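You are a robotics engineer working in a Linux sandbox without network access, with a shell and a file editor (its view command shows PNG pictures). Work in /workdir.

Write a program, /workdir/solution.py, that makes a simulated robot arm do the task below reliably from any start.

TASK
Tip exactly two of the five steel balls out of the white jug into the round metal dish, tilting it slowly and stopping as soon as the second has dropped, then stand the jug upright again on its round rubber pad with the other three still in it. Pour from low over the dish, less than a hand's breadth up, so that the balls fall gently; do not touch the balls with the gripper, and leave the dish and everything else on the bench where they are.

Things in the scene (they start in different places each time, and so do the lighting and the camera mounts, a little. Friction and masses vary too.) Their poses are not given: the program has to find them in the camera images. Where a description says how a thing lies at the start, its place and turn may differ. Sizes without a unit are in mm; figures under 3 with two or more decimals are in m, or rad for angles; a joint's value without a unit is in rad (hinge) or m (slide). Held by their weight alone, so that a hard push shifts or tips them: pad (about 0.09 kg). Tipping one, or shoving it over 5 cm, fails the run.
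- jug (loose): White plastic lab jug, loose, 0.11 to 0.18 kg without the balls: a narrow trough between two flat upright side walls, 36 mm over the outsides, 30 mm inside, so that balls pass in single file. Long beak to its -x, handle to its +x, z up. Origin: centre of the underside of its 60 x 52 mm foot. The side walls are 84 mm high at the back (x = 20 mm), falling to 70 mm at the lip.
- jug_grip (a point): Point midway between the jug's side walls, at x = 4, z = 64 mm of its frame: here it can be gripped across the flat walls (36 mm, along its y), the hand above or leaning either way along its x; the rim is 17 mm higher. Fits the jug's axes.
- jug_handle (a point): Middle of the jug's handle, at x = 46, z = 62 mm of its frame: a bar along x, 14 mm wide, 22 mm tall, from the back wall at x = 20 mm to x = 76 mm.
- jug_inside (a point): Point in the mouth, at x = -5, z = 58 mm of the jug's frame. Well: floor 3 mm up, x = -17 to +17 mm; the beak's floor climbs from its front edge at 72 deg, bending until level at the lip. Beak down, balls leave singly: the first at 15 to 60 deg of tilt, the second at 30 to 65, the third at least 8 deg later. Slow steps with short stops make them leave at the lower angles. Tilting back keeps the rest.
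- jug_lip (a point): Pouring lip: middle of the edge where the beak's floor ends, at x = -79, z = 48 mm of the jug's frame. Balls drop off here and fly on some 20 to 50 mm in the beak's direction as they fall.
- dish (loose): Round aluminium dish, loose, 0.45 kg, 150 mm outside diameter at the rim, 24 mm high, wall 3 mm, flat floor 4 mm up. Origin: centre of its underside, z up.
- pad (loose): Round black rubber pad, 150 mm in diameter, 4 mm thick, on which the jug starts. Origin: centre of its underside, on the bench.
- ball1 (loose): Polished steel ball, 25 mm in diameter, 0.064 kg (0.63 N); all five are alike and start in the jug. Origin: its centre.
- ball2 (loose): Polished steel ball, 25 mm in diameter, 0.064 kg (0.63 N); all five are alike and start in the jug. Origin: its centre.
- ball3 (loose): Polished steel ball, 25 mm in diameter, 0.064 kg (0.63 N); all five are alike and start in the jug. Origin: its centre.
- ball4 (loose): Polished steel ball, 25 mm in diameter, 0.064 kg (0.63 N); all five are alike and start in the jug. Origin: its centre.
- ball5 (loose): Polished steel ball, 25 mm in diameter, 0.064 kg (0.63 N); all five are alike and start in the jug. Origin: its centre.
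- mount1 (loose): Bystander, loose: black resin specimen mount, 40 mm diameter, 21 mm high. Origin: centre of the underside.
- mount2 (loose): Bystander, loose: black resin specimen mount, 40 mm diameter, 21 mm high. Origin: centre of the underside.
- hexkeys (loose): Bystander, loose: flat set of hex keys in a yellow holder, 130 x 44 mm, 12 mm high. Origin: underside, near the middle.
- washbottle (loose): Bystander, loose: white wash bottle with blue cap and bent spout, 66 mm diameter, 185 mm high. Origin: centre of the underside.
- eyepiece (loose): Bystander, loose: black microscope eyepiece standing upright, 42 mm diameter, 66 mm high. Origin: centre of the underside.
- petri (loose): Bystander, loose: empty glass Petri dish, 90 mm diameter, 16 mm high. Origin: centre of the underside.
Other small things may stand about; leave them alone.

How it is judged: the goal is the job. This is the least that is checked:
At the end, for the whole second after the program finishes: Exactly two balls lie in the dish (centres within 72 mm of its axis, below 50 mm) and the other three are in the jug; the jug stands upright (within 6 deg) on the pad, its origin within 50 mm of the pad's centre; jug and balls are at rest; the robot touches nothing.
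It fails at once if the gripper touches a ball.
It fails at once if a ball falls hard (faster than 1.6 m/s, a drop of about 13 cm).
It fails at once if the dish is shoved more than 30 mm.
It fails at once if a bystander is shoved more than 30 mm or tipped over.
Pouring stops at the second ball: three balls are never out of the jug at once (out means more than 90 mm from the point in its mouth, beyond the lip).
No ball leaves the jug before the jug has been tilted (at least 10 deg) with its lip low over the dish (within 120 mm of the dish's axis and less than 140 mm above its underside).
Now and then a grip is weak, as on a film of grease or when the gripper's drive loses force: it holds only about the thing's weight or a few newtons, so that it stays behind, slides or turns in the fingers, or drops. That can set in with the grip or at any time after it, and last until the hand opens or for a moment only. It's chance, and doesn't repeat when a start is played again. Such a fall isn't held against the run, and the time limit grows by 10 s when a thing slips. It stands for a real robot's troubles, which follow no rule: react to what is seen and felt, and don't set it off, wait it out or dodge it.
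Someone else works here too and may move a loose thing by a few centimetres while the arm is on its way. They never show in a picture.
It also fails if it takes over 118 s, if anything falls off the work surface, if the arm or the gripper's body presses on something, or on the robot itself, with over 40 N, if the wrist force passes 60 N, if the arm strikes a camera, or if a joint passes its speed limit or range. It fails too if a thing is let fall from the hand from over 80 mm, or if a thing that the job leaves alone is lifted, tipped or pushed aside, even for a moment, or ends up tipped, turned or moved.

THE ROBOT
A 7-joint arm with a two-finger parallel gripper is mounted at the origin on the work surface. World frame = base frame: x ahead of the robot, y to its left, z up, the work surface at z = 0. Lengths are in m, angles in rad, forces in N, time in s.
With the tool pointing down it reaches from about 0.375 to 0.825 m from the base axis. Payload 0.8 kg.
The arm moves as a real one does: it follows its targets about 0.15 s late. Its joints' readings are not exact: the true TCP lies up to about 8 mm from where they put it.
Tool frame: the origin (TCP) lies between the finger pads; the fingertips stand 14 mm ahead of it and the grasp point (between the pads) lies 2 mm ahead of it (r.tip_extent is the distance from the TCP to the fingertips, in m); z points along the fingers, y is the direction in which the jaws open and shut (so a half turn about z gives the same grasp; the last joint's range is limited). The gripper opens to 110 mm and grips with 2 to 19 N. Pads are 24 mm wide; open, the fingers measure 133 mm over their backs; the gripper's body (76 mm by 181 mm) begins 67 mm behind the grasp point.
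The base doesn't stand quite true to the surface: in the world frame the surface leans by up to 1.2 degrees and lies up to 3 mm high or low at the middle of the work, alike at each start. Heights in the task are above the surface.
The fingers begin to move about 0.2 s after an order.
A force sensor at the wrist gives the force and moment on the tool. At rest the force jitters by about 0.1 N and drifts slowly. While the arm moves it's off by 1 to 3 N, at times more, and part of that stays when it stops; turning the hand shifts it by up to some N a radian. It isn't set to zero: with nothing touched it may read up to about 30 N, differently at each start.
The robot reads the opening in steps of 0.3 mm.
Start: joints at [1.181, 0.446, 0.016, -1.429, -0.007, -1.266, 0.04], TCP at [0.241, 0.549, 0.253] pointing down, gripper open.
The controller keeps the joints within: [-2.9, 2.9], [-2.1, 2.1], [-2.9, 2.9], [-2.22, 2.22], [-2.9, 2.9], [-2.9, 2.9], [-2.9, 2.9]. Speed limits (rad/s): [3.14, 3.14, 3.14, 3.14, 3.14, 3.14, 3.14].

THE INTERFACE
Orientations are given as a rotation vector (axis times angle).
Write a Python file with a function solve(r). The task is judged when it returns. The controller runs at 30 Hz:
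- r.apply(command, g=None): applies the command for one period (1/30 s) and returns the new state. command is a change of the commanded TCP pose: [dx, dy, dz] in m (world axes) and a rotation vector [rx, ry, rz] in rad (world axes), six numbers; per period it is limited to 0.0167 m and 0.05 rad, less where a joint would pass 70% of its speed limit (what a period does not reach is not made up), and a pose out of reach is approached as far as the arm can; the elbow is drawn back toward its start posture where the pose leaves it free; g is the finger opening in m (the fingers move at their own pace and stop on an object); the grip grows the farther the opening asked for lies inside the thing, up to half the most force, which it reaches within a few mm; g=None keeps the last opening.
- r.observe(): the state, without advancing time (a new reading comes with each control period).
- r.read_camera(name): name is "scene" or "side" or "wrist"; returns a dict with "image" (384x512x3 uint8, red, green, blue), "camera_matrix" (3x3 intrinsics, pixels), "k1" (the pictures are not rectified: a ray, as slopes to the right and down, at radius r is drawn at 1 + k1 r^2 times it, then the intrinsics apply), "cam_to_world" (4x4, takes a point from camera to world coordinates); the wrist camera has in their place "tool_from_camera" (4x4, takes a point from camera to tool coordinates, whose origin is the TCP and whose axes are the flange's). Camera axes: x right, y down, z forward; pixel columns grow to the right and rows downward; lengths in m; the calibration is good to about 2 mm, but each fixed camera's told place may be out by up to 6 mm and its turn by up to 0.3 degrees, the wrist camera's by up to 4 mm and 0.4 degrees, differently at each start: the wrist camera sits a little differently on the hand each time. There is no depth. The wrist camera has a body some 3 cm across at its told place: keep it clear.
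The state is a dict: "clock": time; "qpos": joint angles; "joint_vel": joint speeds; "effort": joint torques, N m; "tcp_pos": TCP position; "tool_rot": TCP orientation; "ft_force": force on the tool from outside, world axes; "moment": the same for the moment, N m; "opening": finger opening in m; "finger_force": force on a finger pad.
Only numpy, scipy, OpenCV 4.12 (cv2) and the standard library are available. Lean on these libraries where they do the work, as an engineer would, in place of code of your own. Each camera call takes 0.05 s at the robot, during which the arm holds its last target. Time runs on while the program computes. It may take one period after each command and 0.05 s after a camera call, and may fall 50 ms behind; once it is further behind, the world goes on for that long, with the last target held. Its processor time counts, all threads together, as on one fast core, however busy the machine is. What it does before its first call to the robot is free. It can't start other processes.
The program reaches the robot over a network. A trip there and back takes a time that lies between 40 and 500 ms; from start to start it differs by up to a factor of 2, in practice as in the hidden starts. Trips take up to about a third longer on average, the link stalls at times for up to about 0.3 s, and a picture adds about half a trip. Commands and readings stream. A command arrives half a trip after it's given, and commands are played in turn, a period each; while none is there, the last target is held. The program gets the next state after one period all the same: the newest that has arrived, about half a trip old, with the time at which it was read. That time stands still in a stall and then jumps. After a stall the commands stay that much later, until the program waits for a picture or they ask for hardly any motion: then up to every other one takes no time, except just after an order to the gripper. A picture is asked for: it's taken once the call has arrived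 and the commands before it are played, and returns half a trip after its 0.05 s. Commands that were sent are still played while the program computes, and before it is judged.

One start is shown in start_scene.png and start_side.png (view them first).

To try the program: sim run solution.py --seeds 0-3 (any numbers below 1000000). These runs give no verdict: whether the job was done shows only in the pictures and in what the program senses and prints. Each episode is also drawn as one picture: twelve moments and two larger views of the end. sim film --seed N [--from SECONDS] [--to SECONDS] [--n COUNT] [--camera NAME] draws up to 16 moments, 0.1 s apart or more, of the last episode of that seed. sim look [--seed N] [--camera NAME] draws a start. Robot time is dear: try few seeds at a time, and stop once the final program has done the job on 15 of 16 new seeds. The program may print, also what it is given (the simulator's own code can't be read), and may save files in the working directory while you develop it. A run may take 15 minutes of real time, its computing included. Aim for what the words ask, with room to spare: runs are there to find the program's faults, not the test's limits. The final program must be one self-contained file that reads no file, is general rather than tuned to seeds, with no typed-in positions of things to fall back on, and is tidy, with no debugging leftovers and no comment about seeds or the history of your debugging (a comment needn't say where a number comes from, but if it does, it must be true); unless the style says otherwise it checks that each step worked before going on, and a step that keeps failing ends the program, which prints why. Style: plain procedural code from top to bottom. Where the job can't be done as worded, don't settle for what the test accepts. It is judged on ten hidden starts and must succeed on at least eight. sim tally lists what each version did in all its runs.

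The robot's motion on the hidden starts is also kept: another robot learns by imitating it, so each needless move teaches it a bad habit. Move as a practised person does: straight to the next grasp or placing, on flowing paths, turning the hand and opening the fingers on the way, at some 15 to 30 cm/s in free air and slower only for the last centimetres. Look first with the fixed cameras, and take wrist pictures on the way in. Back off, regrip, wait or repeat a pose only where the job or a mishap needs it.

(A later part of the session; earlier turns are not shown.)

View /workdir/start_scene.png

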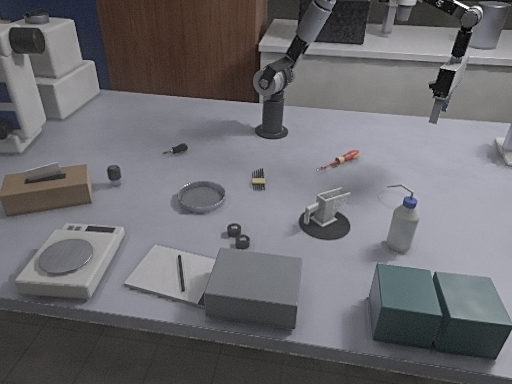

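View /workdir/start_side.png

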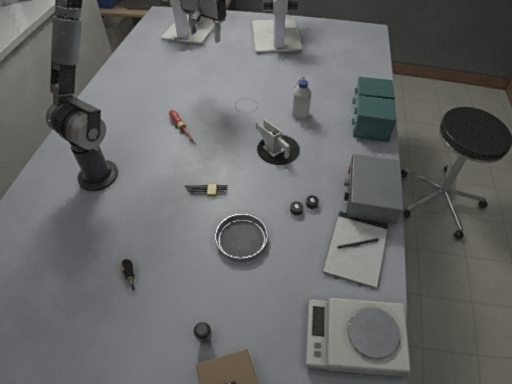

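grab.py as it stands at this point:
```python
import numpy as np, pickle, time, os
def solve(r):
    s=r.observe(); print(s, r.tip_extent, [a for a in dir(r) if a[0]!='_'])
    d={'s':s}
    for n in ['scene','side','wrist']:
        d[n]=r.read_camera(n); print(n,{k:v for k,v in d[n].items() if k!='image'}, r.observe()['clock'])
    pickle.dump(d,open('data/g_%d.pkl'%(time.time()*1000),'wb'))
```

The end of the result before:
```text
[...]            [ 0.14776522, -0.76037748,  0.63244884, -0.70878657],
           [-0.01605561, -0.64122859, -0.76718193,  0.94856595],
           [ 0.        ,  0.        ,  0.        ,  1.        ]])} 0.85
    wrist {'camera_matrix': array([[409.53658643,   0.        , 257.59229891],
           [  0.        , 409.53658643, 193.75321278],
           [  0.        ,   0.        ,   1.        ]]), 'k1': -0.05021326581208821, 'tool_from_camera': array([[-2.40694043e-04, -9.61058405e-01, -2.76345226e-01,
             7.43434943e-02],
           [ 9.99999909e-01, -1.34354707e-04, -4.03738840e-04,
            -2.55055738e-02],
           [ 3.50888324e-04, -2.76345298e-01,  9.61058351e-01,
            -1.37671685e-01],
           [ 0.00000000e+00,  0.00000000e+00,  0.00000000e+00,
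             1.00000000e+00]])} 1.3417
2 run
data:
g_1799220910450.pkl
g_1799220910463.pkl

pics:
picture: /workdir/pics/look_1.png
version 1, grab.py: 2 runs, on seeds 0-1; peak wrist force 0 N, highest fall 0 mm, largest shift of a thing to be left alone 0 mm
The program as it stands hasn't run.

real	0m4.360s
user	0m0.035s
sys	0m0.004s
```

```bash
cd /workdir; sim run grab.py --seeds 2-11 | grep seed; cat > mont.py <<'E'
import pickle,glob,cv2,numpy as np
fs=sorted(glob.glob('data/g_*'))
D=[pickle.load(open(f,'rb')) for f in fs]
for n in ['scene','side','wrist']:
    ims=[d[n]['image'][...,::-1] for d in D]
    cv2.imwrite(f'pics/m_{n}.png',np.vstack([np.hstack(ims[i:i+3]) for i in range(0,12,3)]))
E
python3 mont.py
```

View /workdir/pics/m_scene.png

View /workdir/pics/m_side.png

View /workdir/pics/m_wrist.png

```text
seed 2: ran (2.58 s)
seed 3: ran (2.51 s)
seed 4: ran (2.23 s)
seed 5: ran (2.53 s)
seed 6: ran (2.72 s)
seed 7: ran (2.2 s)
seed 8: ran (2.33 s)
seed 9: ran (2.68 s)
seed 10: ran (2.38 s)
seed 11: ran (2.56 s)
```

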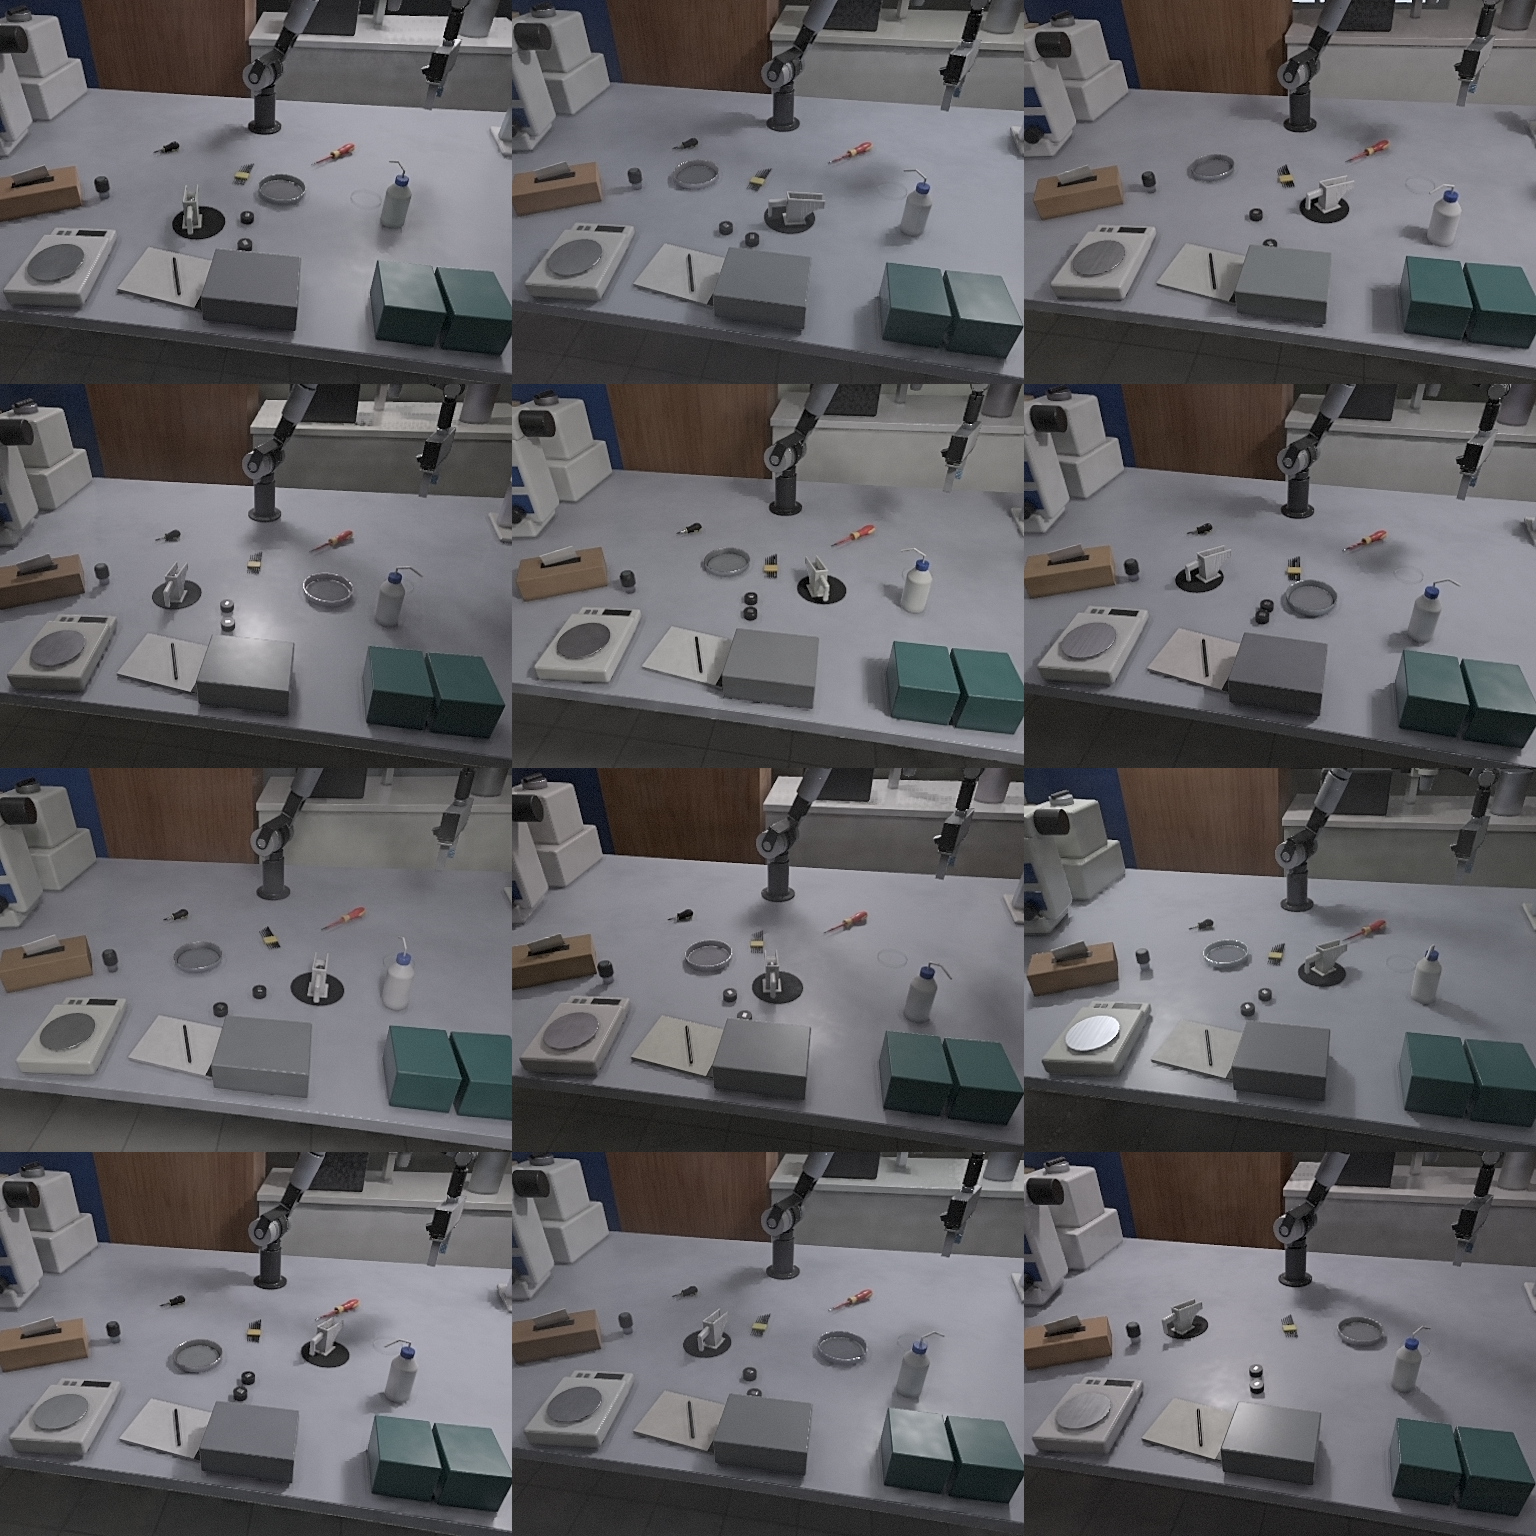

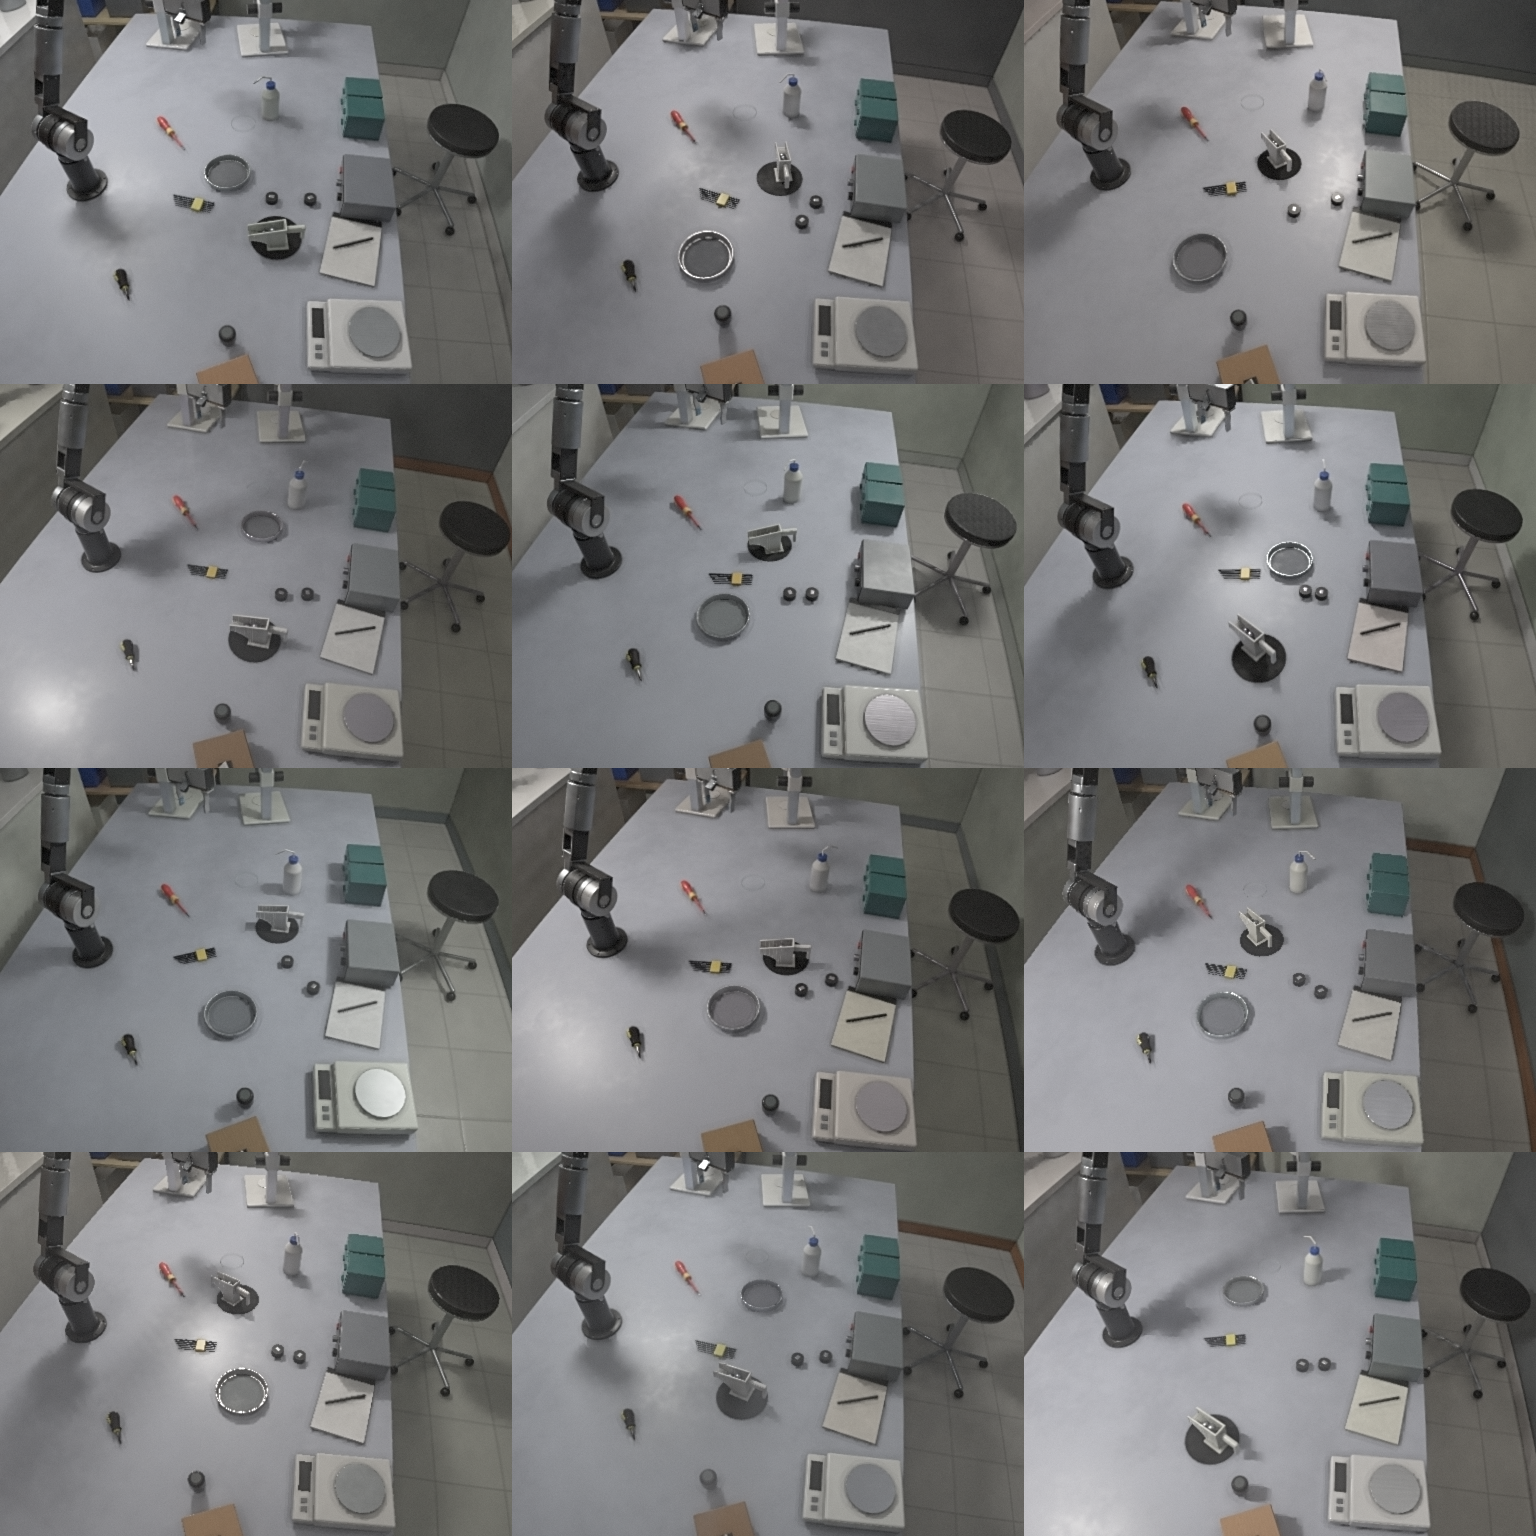

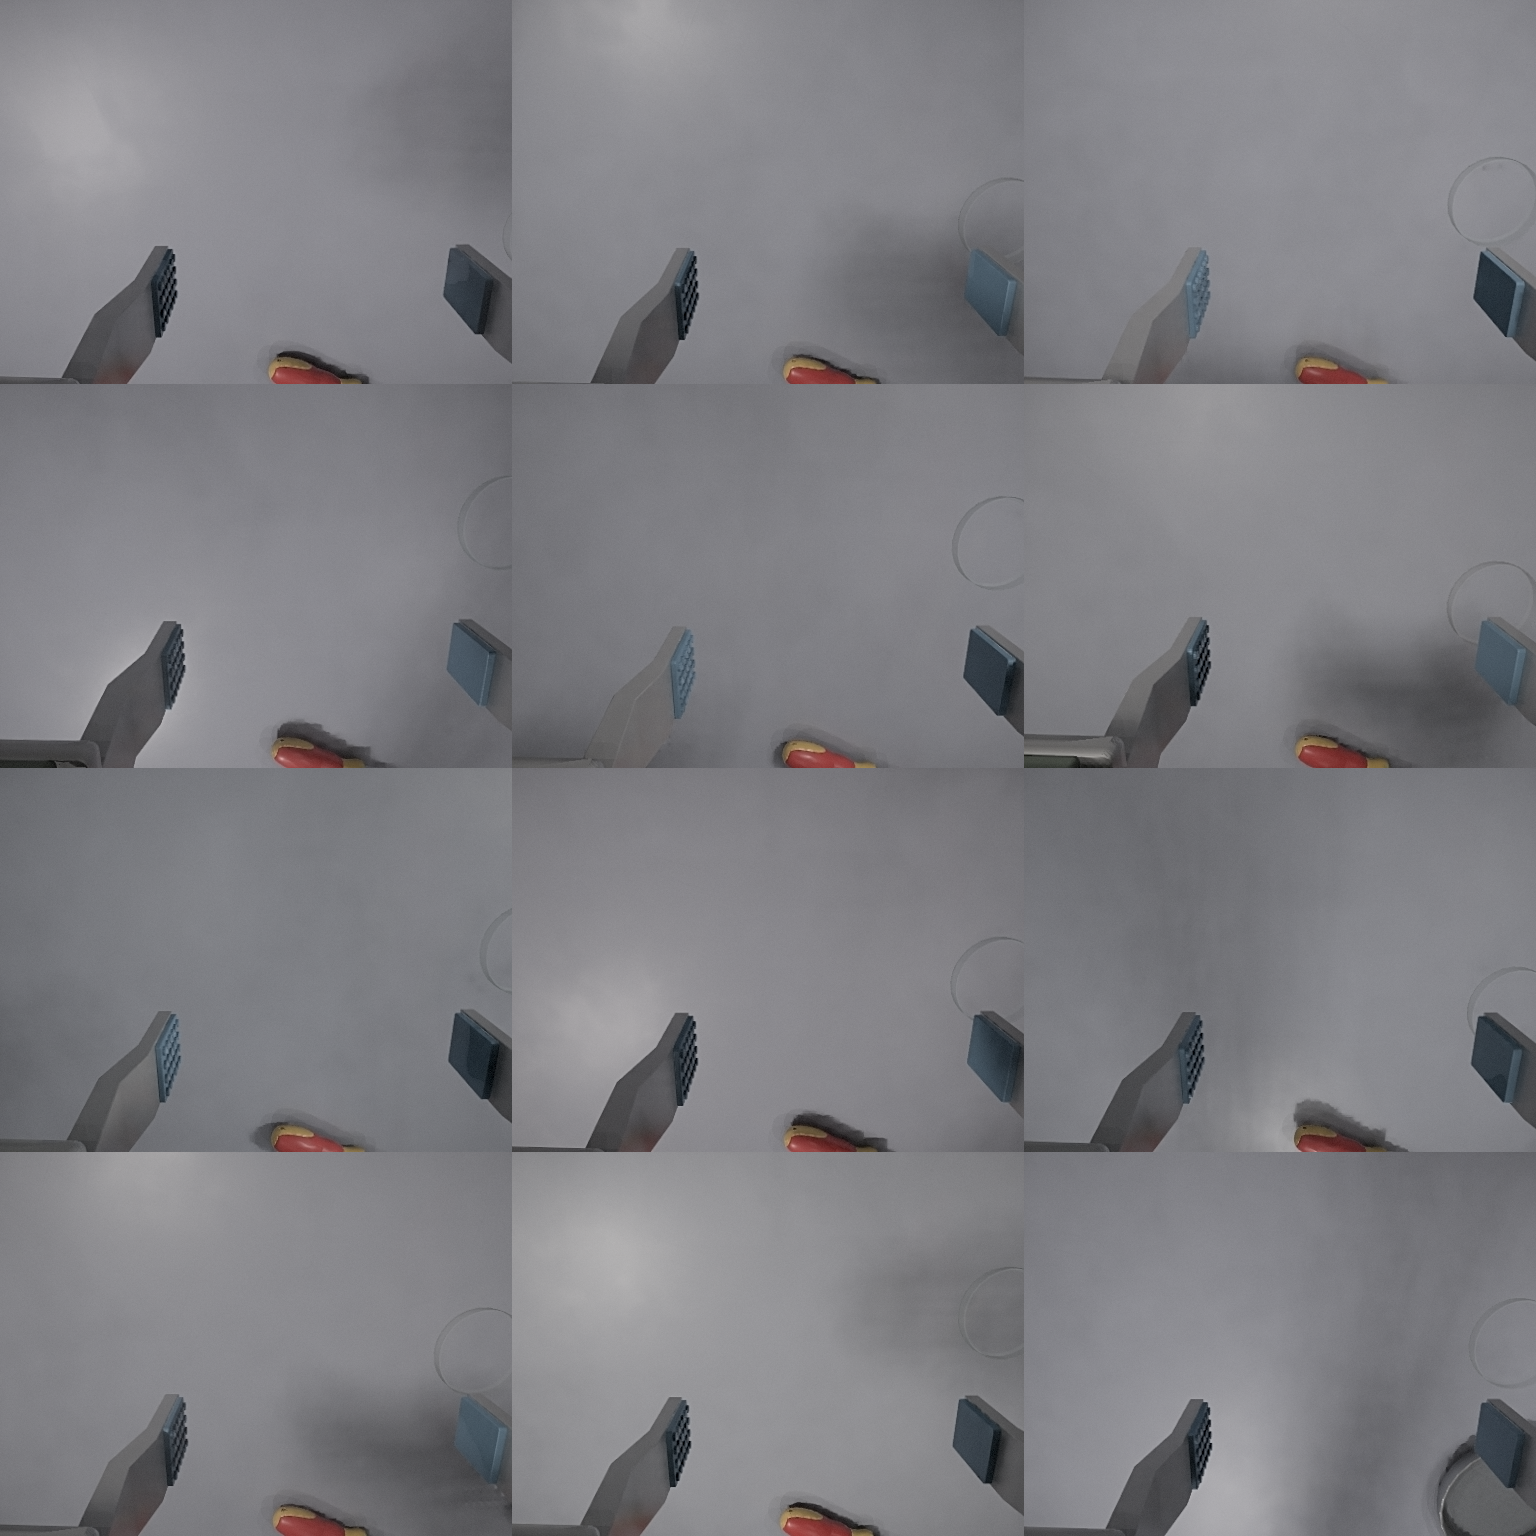

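```bash
cd /workdir; cat > m2.py <<'E'
import pickle,glob,cv2,numpy as np
fs=sorted(glob.glob('data/g_*'))
D=[pickle.load(open(f,'rb')) for f in fs]
sc=[(196,215),(280,210),(302,198),(177,200),(309,195),(179,188),(318,212),(263,208),(300,196),(326,192),(198,182),(163,168)]
sd=[(276,236),(269,170),(255,157),(256,248),(259,156),(232,262),(278,152),(272,188),(235,162),(233,140),(229,236),(189,282)]
rows=[]
for n,P in (('scene',sc),('side',sd)):
    t=[cv2.resize(d[n]['image'][y-40:y+40,x-40:x+40,::-1],None,fx=4,fy=4,interpolation=cv2.INTER_CUBIC) for d,(x,y) in zip(D,P)]
    rows+= [np.hstack(t[:6]),np.hstack(t[6:])]
cv2.imwrite('pics/z.png',np.vstack(rows))
E
python3 m2.py
```

View /workdir/pics/z.png

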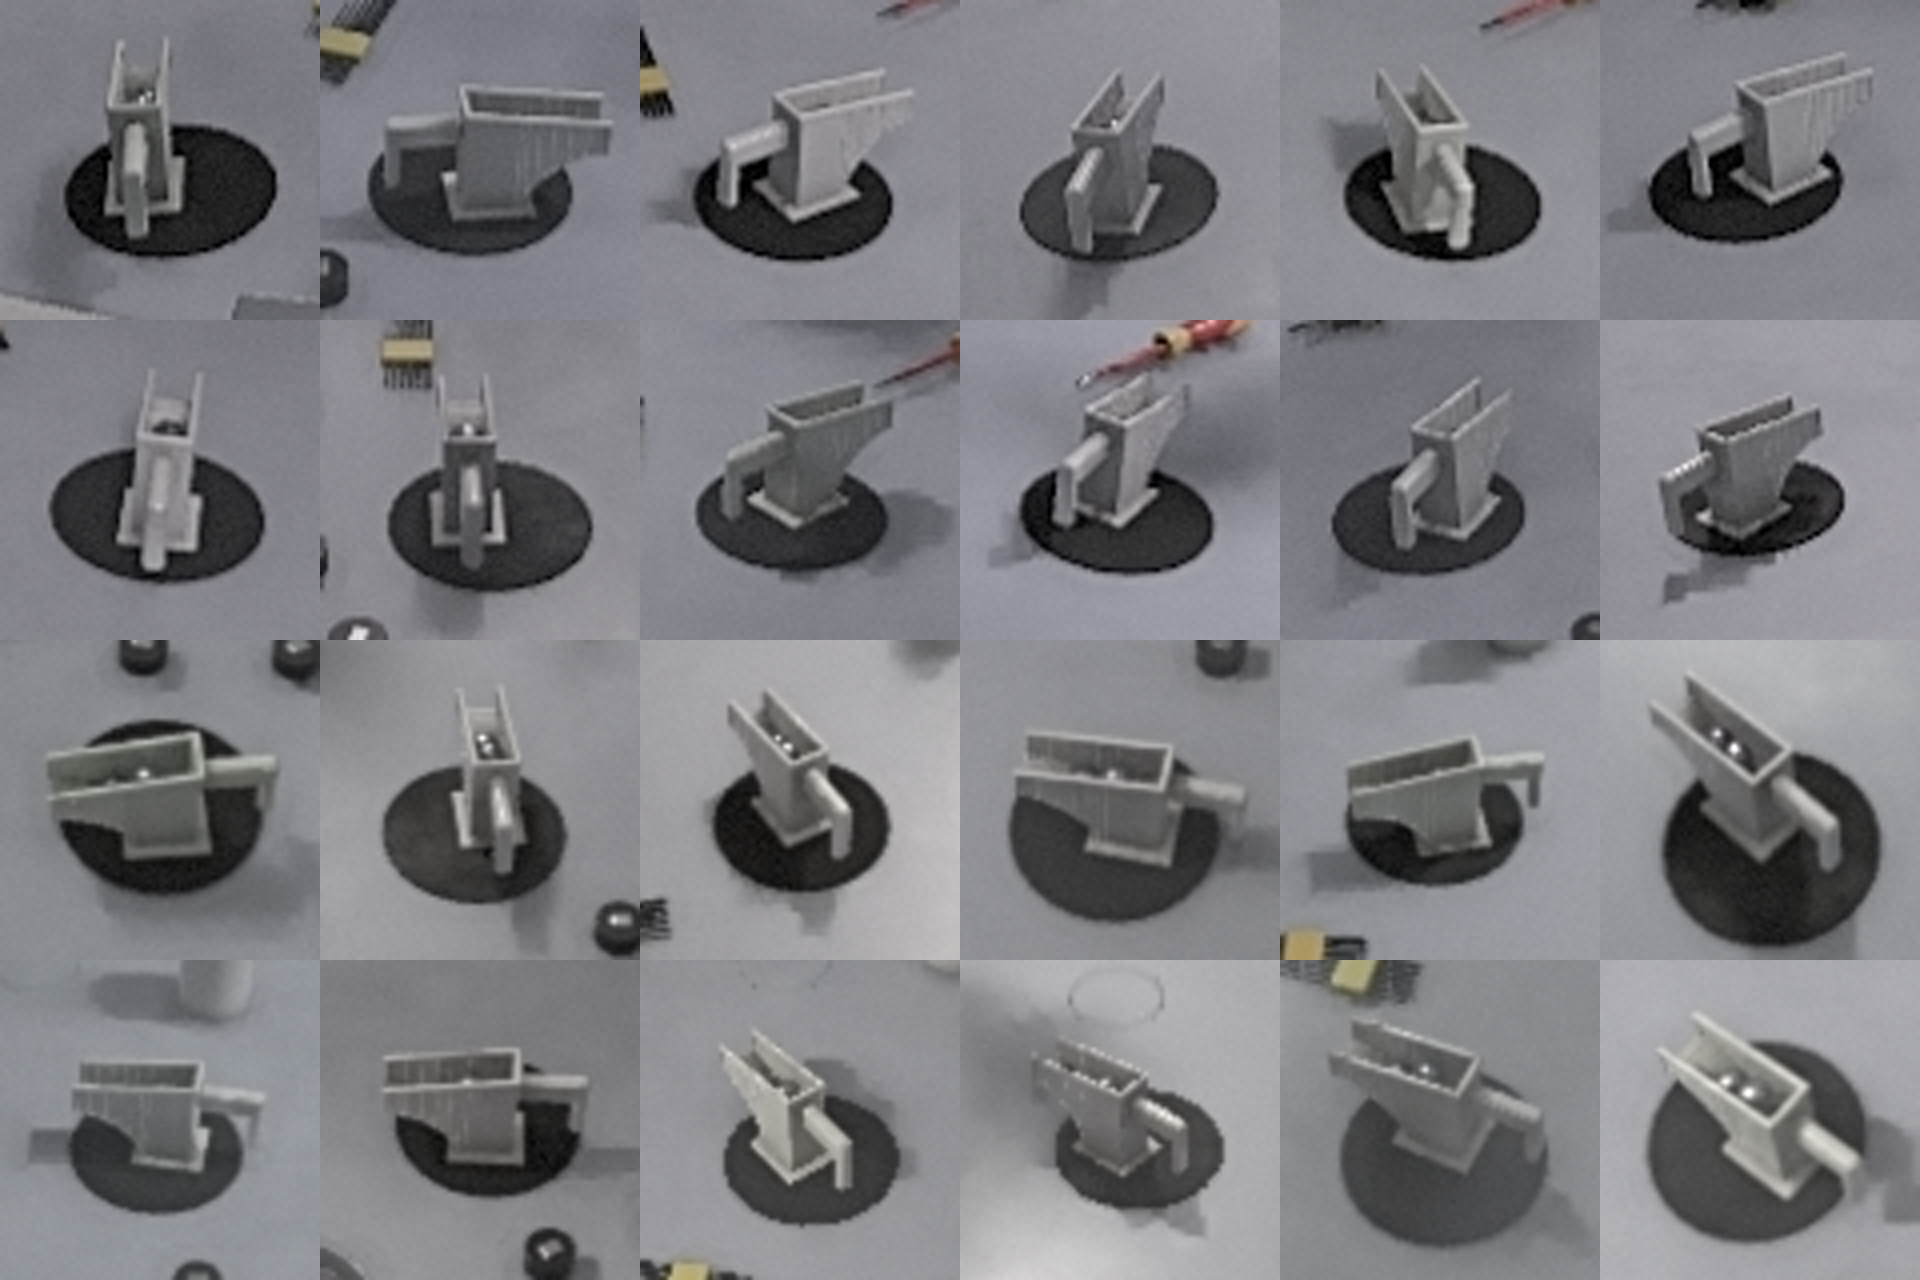

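```bash
cd /workdir; cat > vis.py <<'E'
import numpy as np, cv2
from scipy.spatial.transform import Rotation as Rot
from scipy import ndimage, optimize

def make_view(shot, T=None):
    g=cv2.cvtColor(shot['image'],cv2.COLOR_RGB2GRAY).astype(np.float32)
    T=shot['cam_to_world'] if T is None else T
    return dict(rgb=shot['image'],gray=np.log(g+20),K=shot['camera_matrix'],k1=shot['k1'],T=T)

def project(v,P):
    c=(P-v['T'][:3,3])@v['T'][:3,:3]
    s=c[...,:2]/np.maximum(c[...,2:],1e-3)
    r2=np.minimum((s*s).sum(-1,keepdims=True),1.5)
    return s*(1+v['k1']*r2)*np.diag(v['K'])[:2]+v['K'][:2,2]

CELL=0.002
XS=np.arange(0.15,0.95,CELL); YS=np.arange(-0.6,0.6,CELL)
def ring_map(v,z,signed):
    X,Y=np.meshgrid(XS,YS)
    uv=project(v,np.stack([X,Y,np.full_like(X,z)],-1)).astype(np.float32)
    top=cv2.GaussianBlur(cv2.remap(v['gray'],uv,None,cv2.INTER_LINEAR,borderMode=cv2.BORDER_REPLICATE),(0,0),0.8)
    gx=cv2.Sobel(top,cv2.CV_32F,1,0)/8; gy=cv2.Sobel(top,cv2.CV_32F,0,1)/8
    m=np.hypot(gx,gy)+0.02
    a,b=gx/m,gy/m
    n=42
    x,y=np.meshgrid(np.arange(-n,n+1),np.arange(-n,n+1)); rr=np.hypot(x,y)+1e-9
    w=np.exp(-.5*((rr-(0.075 if signed else 0.074)/CELL)/1.0)**2); w/=w.sum()
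    c,s=x/rr,y/rr
    if not signed: a,b,c,s=a*a-b*b,2*a*b,c*c-s*s,2*c*s
    return cv2.filter2D(a,-1,(w*c).astype(np.float32))+cv2.filter2D(b,-1,(w*s).astype(np.float32))
E
cat > t1.py <<'E'
from vis import *
import pickle,glob,time
D=[pickle.load(open(f,'rb')) for f in sorted(glob.glob('data/g_*'))]
X,Y=np.meshgrid(XS,YS); ok=(np.hypot(X,Y)<0.83)&(np.hypot(X,Y)>0.3)
for i,d in enumerate(D):
  for name,z,sg in(('pad',0.004,1),('dish',0.024,0)):
    t=time.time()
    M=[ring_map(make_view(d[n]),z,sg) for n in('scene','side')]
    S=sum(cv2.dilate(m,np.ones((9,9))) for m in M)*ok
    out=[]
    for k in range(3):
        j=np.unravel_index(S.argmax(),S.shape); near=np.hypot(X-X[j],Y-Y[j])
        o=[]
        for m in M:
            jj=np.unravel_index((m*(near<0.025)).argmax(),S.shape); o+=[X[jj],Y[jj],m[jj]]
        out.append(' '.join('%.3f'%a for a in o) if k<2 else '%.2f'%S[j]); S[near<0.12]=0
    print(i,name,' | '.join(out),'%.2f'%(time.time()-t))
E
python3 t1.py
```

```text
0 pad 0.648 -0.110 0.820 0.640 -0.114 0.750 | 0.462 0.108 0.574 0.460 0.106 0.443 | 0.56 0.14
0 dish 0.470 0.108 0.516 0.460 0.100 0.547 | 0.672 -0.102 0.675 0.642 -0.126 0.559 | 0.27 0.12
1 pad 0.580 0.100 0.610 0.590 0.100 0.848 | 0.422 -0.232 0.394 0.450 -0.232 0.400 | 0.44 0.12
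1 dish 0.604 0.104 0.530 0.592 0.082 0.705 | 0.418 -0.234 0.284 0.438 -0.230 0.673 | 0.31 0.12
2 pad 0.554 0.148 0.698 0.556 0.144 0.801 | 0.390 -0.250 0.471 0.396 -0.248 0.494 | 0.54 0.11
2 dish 0.580 0.150 0.536 0.558 0.126 0.686 | 0.400 -0.244 0.396 0.396 -0.250 0.553 | 0.29 0.11
3 pad 0.572 -0.196 0.730 0.578 -0.194 0.658 | 0.522 0.262 0.366 0.506 0.256 0.470 | 0.50 0.11
3 dish 0.598 -0.186 0.642 0.580 -0.202 0.497 | 0.506 0.258 0.521 0.504 0.250 0.342 | 0.31 0.12
4 pad 0.536 0.174 0.786 0.532 0.172 0.713 | 0.448 -0.142 0.520 0.450 -0.138 0.517 | 0.50 0.12
4 dish 0.456 -0.136 0.369 0.450 -0.140 0.524 | 0.562 0.174 0.634 0.534 0.152 0.546 | 0.25 0.12
5 pad 0.528 -0.242 0.671 0.532 -0.234 0.795 | 0.572 0.116 0.439 0.580 0.104 0.388 | 0.55 0.12
5 dish 0.554 -0.232 0.545 0.534 -0.244 0.652 | 0.576 0.118 0.465 0.572 0.116 0.640 | 0.27 0.12
6 pad 0.594 0.194 0.820 0.596 0.188 0.698 | 0.492 -0.176 0.567 0.500 -0.174 0.462 | 0.49 0.12
6 dish 0.620 0.194 0.686 0.596 0.172 0.581 | 0.490 -0.178 0.322 0.500 -0.178 0.528 | 0.27 0.12
7 pad 0.600 0.072 0.788 0.598 0.078 0.626 | 0.506 -0.166 0.377 0.490 -0.156 0.487 | 0.55 0.12
7 dish 0.490 -0.160 0.557 0.490 -0.158 0.513 | 0.624 0.076 0.681 0.602 0.060 0.474 | 0.33 0.12
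8 pad 0.498 0.138 0.710 0.482 0.128 0.743 | 0.456 -0.172 0.395 0.434 -0.188 0.476 | 0.54 0.11
8 dish 0.446 -0.182 0.460 0.434 -0.194 0.407 | 0.526 0.140 0.543 0.500 0.114 0.189 | 0.35 0.12
9 pad 0.474 0.238 0.789 0.466 0.234 0.736 | 0.562 -0.142 0.557 0.576 -0.142 0.381 | 0.46 0.11
9 dish 0.568 -0.138 0.459 0.562 -0.144 0.512 | 0.500 0.236 0.581 0.470 0.216 0.582 | 0.23 0.12
10 pad 0.534 -0.160 0.718 0.530 -0.156 0.589 | 0.476 0.254 0.450 0.498 0.258 0.400 | 0.58 0.11
10 dish 0.512 0.252 0.466 0.498 0.252 0.397 | 0.560 -0.150 0.578 0.534 -0.166 0.448 | 0.22 0.12
11 pad 0.416 -0.316 0.664 0.420 -0.310 0.705 | 0.356 0.262 0.368 0.358 0.270 0.396 | 0.56 0.11
11 dish 0.442 -0.304 0.518 0.426 -0.318 0.576 | 0.364 0.258 0.445 0.358 0.260 0.337 | 0.28 0.11
```

```bash
cd /workdir; cat >> vis.py <<'E'

def pose(p,R):
    T=np.eye(4); T[:3,:3]=R; T[:3,3]=p; return T
def Rz(a): return Rot.from_rotvec([0,0,a]).as_matrix()
def Ry(a): return Rot.from_rotvec([0,a,0]).as_matrix()
def move(T,P): return P@T[:3,:3].T+T[:3,3]
def rim(x): return 84+(x-20)*14/99
def jug_edges(step):
    E=[]
    for s in(-1,1):
        E+=[((20,18*s,84),(-79,18*s,70)),((17,15*s,rim(17)),(-79,15*s,70)),
            ((22,7*s,73),(76,7*s,73)),((-30,26*s,4),(30,26*s,4)),((30*s,-26,4),(30*s,26,4)),
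            ((20,18*s,6),(20,18*s,82)),((-79,18*s,48),(-79,18*s,70))]
    E+=[((20,-18,84),(20,18,84)),((17,-15,84),(17,15,84)),((76,-7,73),(76,7,73)),((-79,-15,48),(-79,15,48))]
    P=[];Tn=[]
    for a,b in np.array(E,float):
        L=np.linalg.norm(b-a); n=max(2,int(L/step))
        P.append(a+np.outer((np.arange(n)+.5)/n,b-a)); Tn.append(np.tile((b-a)/L,(n,1)))
    return np.vstack(P)/1000,np.vstack(Tn)
BOX=np.array([[[-20,-18,4],[20,18,77]],[[-78,-17,49],[-20,-15,69]],[[-78,15,49],[-20,17,69]],[[-50,-17,38],[-20,17,46]],[[20,-7,51],[76,7,73]]])/1000
def unhidden(P,eye,boxes=BOX):
    d=(eye-P)[:,None]
    t=((boxes+np.array([[4e-4],[-4e-4]]))[None]-P[:,None,None])/(d[:,:,None]+1e-12)
    t0=t.min(2).max(2); t1=t.max(2).min(2)
    return ~((t0<t1)&(t1>0)).any(1)
def edge_field(v,blur):
    g=cv2.GaussianBlur(v['gray'],(0,0),0.6)
    gx=cv2.Sobel(g,cv2.CV_32F,1,0)/8; gy=cv2.Sobel(g,cv2.CV_32F,0,1)/8
    m=gx*gx+gy*gy+0.02**2
    return cv2.GaussianBlur(np.dstack([(gx*gx-gy*gy)/m,2*gx*gy/m]),(0,0),blur)
def search_jug(views,centres,yaws,reach,step,blur):
    P,Tn=jug_edges(5)
    g=np.arange(-reach,reach+1e-6,step); off=np.stack(np.meshgrid(g,g,[0.]),-1).reshape(-1,3)
    S=np.zeros((len(yaws),len(off)))
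    for v,c in zip(views,centres):
        F=edge_field(v,blur)
        for i,yaw in enumerate(yaws):
            R=Rz(yaw); k=unhidden(P,(v['T'][:3,3]-c)@R)
            W=P[k]@R.T+c; uv=project(v,W); d=project(v,W+Tn[k]@R.T*.001)-uv
            a=2*np.arctan2(d[:,1],d[:,0]); w=np.linalg.norm(d,axis=1); w/=w.sum()
            J=np.stack([project(v,W+e)-uv for e in np.eye(3)[:2]*.001])/.001
            Q=(uv.ravel()+off[:,:2]@J.reshape(2,-1)).astype(np.float32).reshape(len(off),-1,2)
            f=cv2.remap(F,Q,None,cv2.INTER_LINEAR)
            S[i]-=f.reshape(len(off),-1)@(np.stack([np.cos(a),np.sin(a)],1)*w[:,None]).ravel().astype(np.float32)
    i,j=np.unravel_index(S.argmax(),S.shape)
    return off[j],yaws[i],S/len(views)
def find_discs(views):
    X,Y=np.meshgrid(XS,YS); ok=(np.hypot(X,Y)<0.83)&(np.hypot(X,Y)>0.25)
    res=[]
    for z,sg in((0.004,1),(0.024,0)):
        M=[ring_map(v,z,sg) for v in views]
        S=sum(cv2.dilate(m,np.ones((9,9))) for m in M)*ok
        j=np.unravel_index(S.argmax(),S.shape); near=np.hypot(X-X[j],Y-Y[j])
        js=[np.unravel_index((m*(near<0.025)).argmax(),S.shape) for m in M]
        res.append(np.array([[X[k],Y[k],z] for k in js])); ok&=near>0.14
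    return res
def draw(v,T,sc=1,step=3):
    P,_=jug_edges(step); k=unhidden(P,move(np.linalg.inv(T),v['T'][:3,3]))
    im=cv2.resize(v['rgb'][...,::-1],None,fx=sc,fy=sc,interpolation=cv2.INTER_CUBIC)
    for u in (project(v,move(T,P[k]))+.5)*sc-.5: cv2.circle(im,tuple(np.round(u).astype(int).tolist()),1,(0,0,255),-1)
    return im
E
cat > t2.py <<'E'
from vis import *
import pickle,glob,time
D=[pickle.load(open(f,'rb')) for f in sorted(glob.glob('data/g_*'))]
tiles=[[],[]]
for i,d in enumerate(D):
    V=[make_view(d[n]) for n in('scene','side')]
    pad,dish=find_discs(V); t=time.time()
    yaws=np.radians(np.arange(-180,180,5))
    off,yaw,S=search_jug(V,pad,yaws,0.042,0.003,0.8)
    b=S.max(1); far=np.abs((yaws-yaw+np.pi)%(2*np.pi)-np.pi)>.5
    print(i,pad.mean(0),dish.mean(0),off.round(3),np.degrees(yaw).round(),b.max().round(2),b[far].max().round(2),round(time.time()-t,2))
    for k in(0,1):
        T=pose(pad[k]+off,Rz(yaw)); im=draw(V[k],T,4,6); x,y=(project(V[k],T[:3,3]+[0,0,.04])*4).astype(int)
        tiles[k].append(im[y-160:y+160,x-160:x+160])
cv2.imwrite('pics/z.png',np.vstack([np.hstack(t[a:a+6]) for t in tiles for a in(0,6)]))
E
python3 t2.py
```

View /workdir/pics/z.png

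```text
0 [ 0.644 -0.112  0.004] [0.465 0.104 0.024] [ 0.006 -0.018  0.   ] 15.0 0.61 0.38 0.37
1 [0.585 0.1   0.004] [ 0.428 -0.232  0.024] [0.009 0.015 0.   ] -75.0 0.6 0.34 0.32
2 [0.555 0.146 0.004] [ 0.398 -0.247  0.024] [-0.006  0.009  0.   ] -50.0 0.57 0.32 0.36
3 [ 0.575 -0.195  0.004] [0.505 0.254 0.024] [0.015 0.003 0.   ] 0.0 0.58 0.31 0.33
4 [0.534 0.173 0.004] [ 0.453 -0.138  0.024] [ 0.015 -0.012  0.   ] 20.0 0.56 0.28 0.34
5 [ 0.53  -0.238  0.004] [0.574 0.117 0.024] [-0.015  0.024  0.   ] -35.0 0.62 0.32 0.31
6 [0.595 0.191 0.004] [ 0.495 -0.178  0.024] [0.009 0.003 0.   ] -5.0 0.56 0.34 0.3
7 [0.599 0.075 0.004] [ 0.49  -0.159  0.024] [ 0.    -0.018  0.   ] 10.0 0.54 0.34 0.36
8 [0.49  0.133 0.004] [ 0.44  -0.188  0.024] [-0.015  0.003  0.   ] -45.0 0.53 0.31 0.37
9 [0.47  0.236 0.004] [ 0.565 -0.141  0.024] [-0.018 -0.006  0.   ] -25.0 0.49 0.32 0.29
10 [ 0.532 -0.158  0.004] [0.505 0.252 0.024] [-0.003  0.018  0.   ] -10.0 0.54 0.29 0.33
11 [ 0.418 -0.313  0.004] [0.361 0.259 0.024] [ 0.018 -0.006  0.   ] -25.0 0.58 0.28 0.39
```

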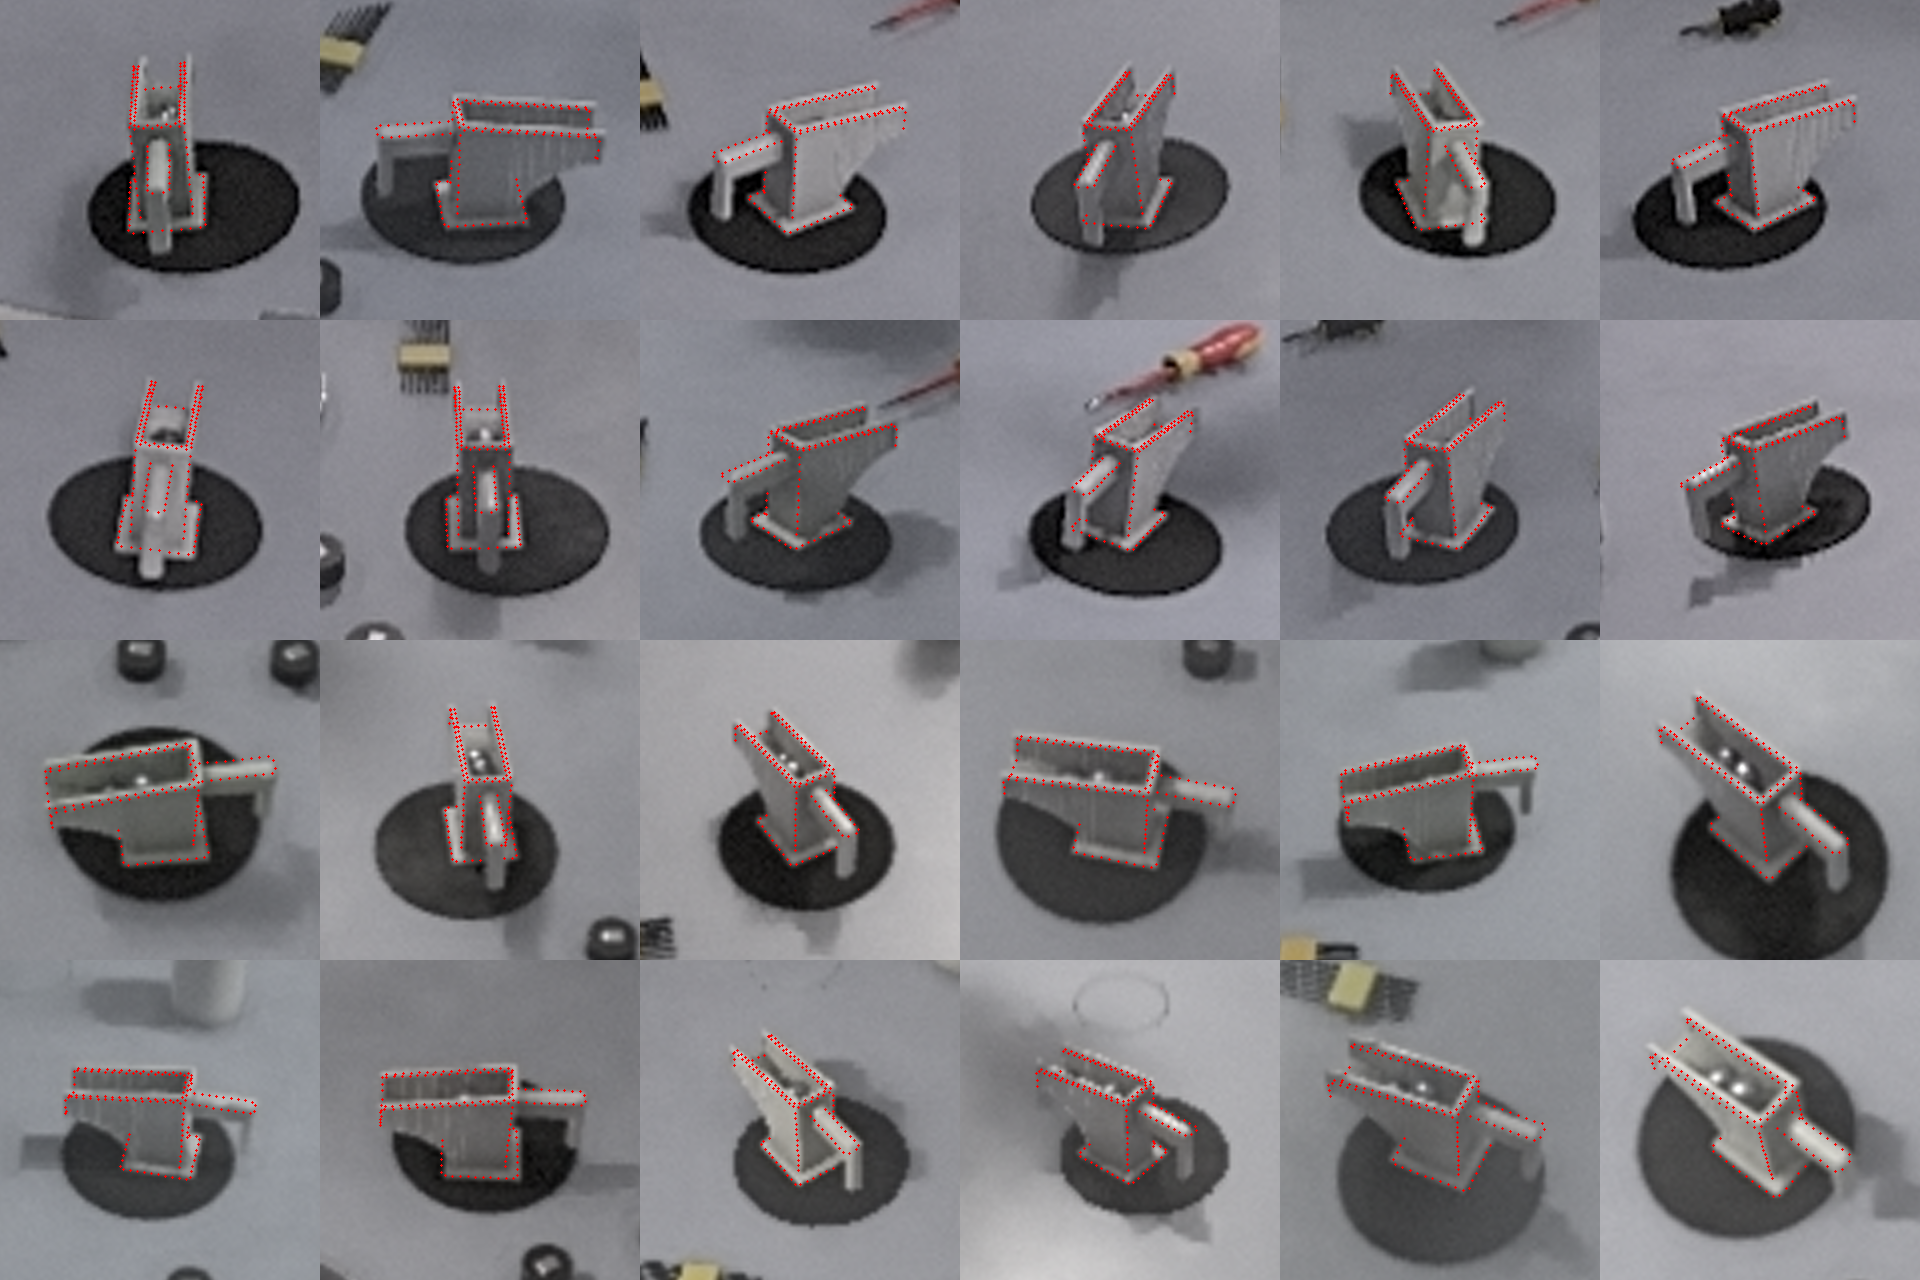

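```bash
cd /workdir; cat > exp_body.py <<'E'

import pickle,time
def tcp(s): return pose(s['tcp_pos'],Rot.from_rotvec(s['tool_rot']).as_matrix())
def solve(r):
    LOG=[];PICS=[]
    cmd=[tcp(r.observe())]
    def step(T,g=None):
        d=np.r_[T[:3,3]-cmd[0][:3,3],Rot.from_matrix(T[:3,:3]@cmd[0][:3,:3].T).as_rotvec()]
        s=r.apply(d,g); cmd[0]=T; LOG.append((s,T)); return s
    def go(T,t,g=None):
        A=cmd[0]; n=int(t*30); rv=Rot.from_matrix(T[:3,:3]@A[:3,:3].T).as_rotvec()
        for i in range(1,n+1):
            u=i/n; u=u*u*(3-2*u)
            step(pose(A[:3,3]+u*(T[:3,3]-A[:3,3]),Rot.from_rotvec(rv*u).as_matrix()@A[:3,:3]),g)
    def pic(n,tag):
        s0=r.observe(); sh=r.read_camera(n); s=r.observe(); PICS.append((tag,n,sh,s,len(LOG)))
        return make_view(sh,tcp(s)@sh['tool_from_camera'] if n=='wrist' else None)
    V=[pic(n,'start') for n in('scene','side')]
    pad,dish=find_discs(V)
    off,yaw,S=search_jug(V,pad,np.radians(np.arange(-180,180,5)),0.042,0.003,0.8)
    J=pose(pad.mean(0)+off,Rz(yaw)); dish=dish.mean(0)
    G=pose([0,0,0.050],Ry(np.radians(20))@np.diag([1,-1,-1.]))
    go(pose([0,0,.12],np.eye(3))@J@G@pose([0,0,-.03],np.eye(3)),2.5); go(cmd[0],.3)
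    v=pic('wrist','pre')
    off,yaw,S=search_jug([v],[J[:3,3]],yaw+np.radians(np.arange(-10,11,2)),0.02,0.001,2)
    print(off,yaw,S.max())
    J=pose(J[:3,3]+off,Rz(yaw))
    go(J@G@pose([0,0,-.05],np.eye(3)),1.); go(cmd[0],.3); pic('wrist','pre2')
    go(J@G,1.); go(cmd[0],.3); pic('wrist','at')
    go(cmd[0],1.5,0.0); pic('wrist','closed'); print(r.observe())
    go(pose([0,0,.05],np.eye(3))@cmd[0],.8); go(cmd[0],.5); pic('wrist','lift')
    py=np.arctan2(dish[1],dish[0])-np.radians(60)
    def pour(th):
        th=np.radians(th); R=Rz(py)@Ry(-th)
        lip=np.r_[dish[:2],max(0.055,0.04+.048*np.cos(th)-.049*np.sin(th))]+Rz(py)@[.03,0,0]
        return pose(lip-R@[-.079,0,.048],R)@G
    go(pour(0),2.5)
    for th in list(np.arange(10,66,2.5)):
        go(pour(th),1. if th==10 else .4); go(cmd[0],.6)
        for n in('wrist','scene','side'): pic(n,'t%g'%th)
    go(pour(0),2.); go(cmd[0],.5)
    for n in('wrist','scene','side'): pic(n,'back')
    go(pose([0,0,.05],np.eye(3))@J@G,2.5);go(cmd[0],.5); pic('wrist','over')
    go(pose([0,0,-.003],np.eye(3))@J@G,2); go(cmd[0],.5); go(cmd[0],1,.08); go(J@G@pose([0,0,-.1],np.eye(3)),1)
    pickle.dump((LOG,PICS,J,G,dish),open('data/e_%d.pkl'%(time.time()*1000),'wb'))
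E
cat vis.py exp_body.py > exp.py; time sim run exp.py --seeds 4
```

```text
seed 4: ran (71.35 s, 0.48 s of it while the program computed)
  peaks (forces smoothed over 0.04 s; joint_speed as a share of its limit): {'wrist_N': 10.94, 'joint_speed': 0.33}
  printed:
    [0.007 0.01  0.   ] 0.0 0.6136607527732849
    {'clock': 9.3917, 'qpos': array([-0.22549861,  0.87587365, -0.00486136, -1.25028576, -0.07578251,
           -1.35492685, -0.20012201]), 'joint_vel': array([-0.00524132, -0.00091688,  0.00998361, -0.00276643, -0.00615843,
           -0.00056276,  0.00568797]), 'effort': array([ -0.14250327, -28.99725329,   2.43508534,   3.03206277,
            -0.13949808,  -0.86470043,   0.15086745]), 'tcp_pos': array([ 0.59716041, -0.18192375,  0.05476503]), 'tool_rot': array([ 3.09396768e+00, -3.03353288e-04, -5.42895672e-01]), 'ft_force': array([-7.85828328, -3.2905417 , -1.86466751]), 'moment': array([-0.4992308 ,  0.05725307,  0.14980114]), 'finger_force': 9.47306290268898, 'opening': 0.03592600000000001}
seed 4 drawn, picture: /workdir/pics/film_13_4.png
1 run

real	1m35.594s
user	0m0.044s
sys	0m0.008s
```

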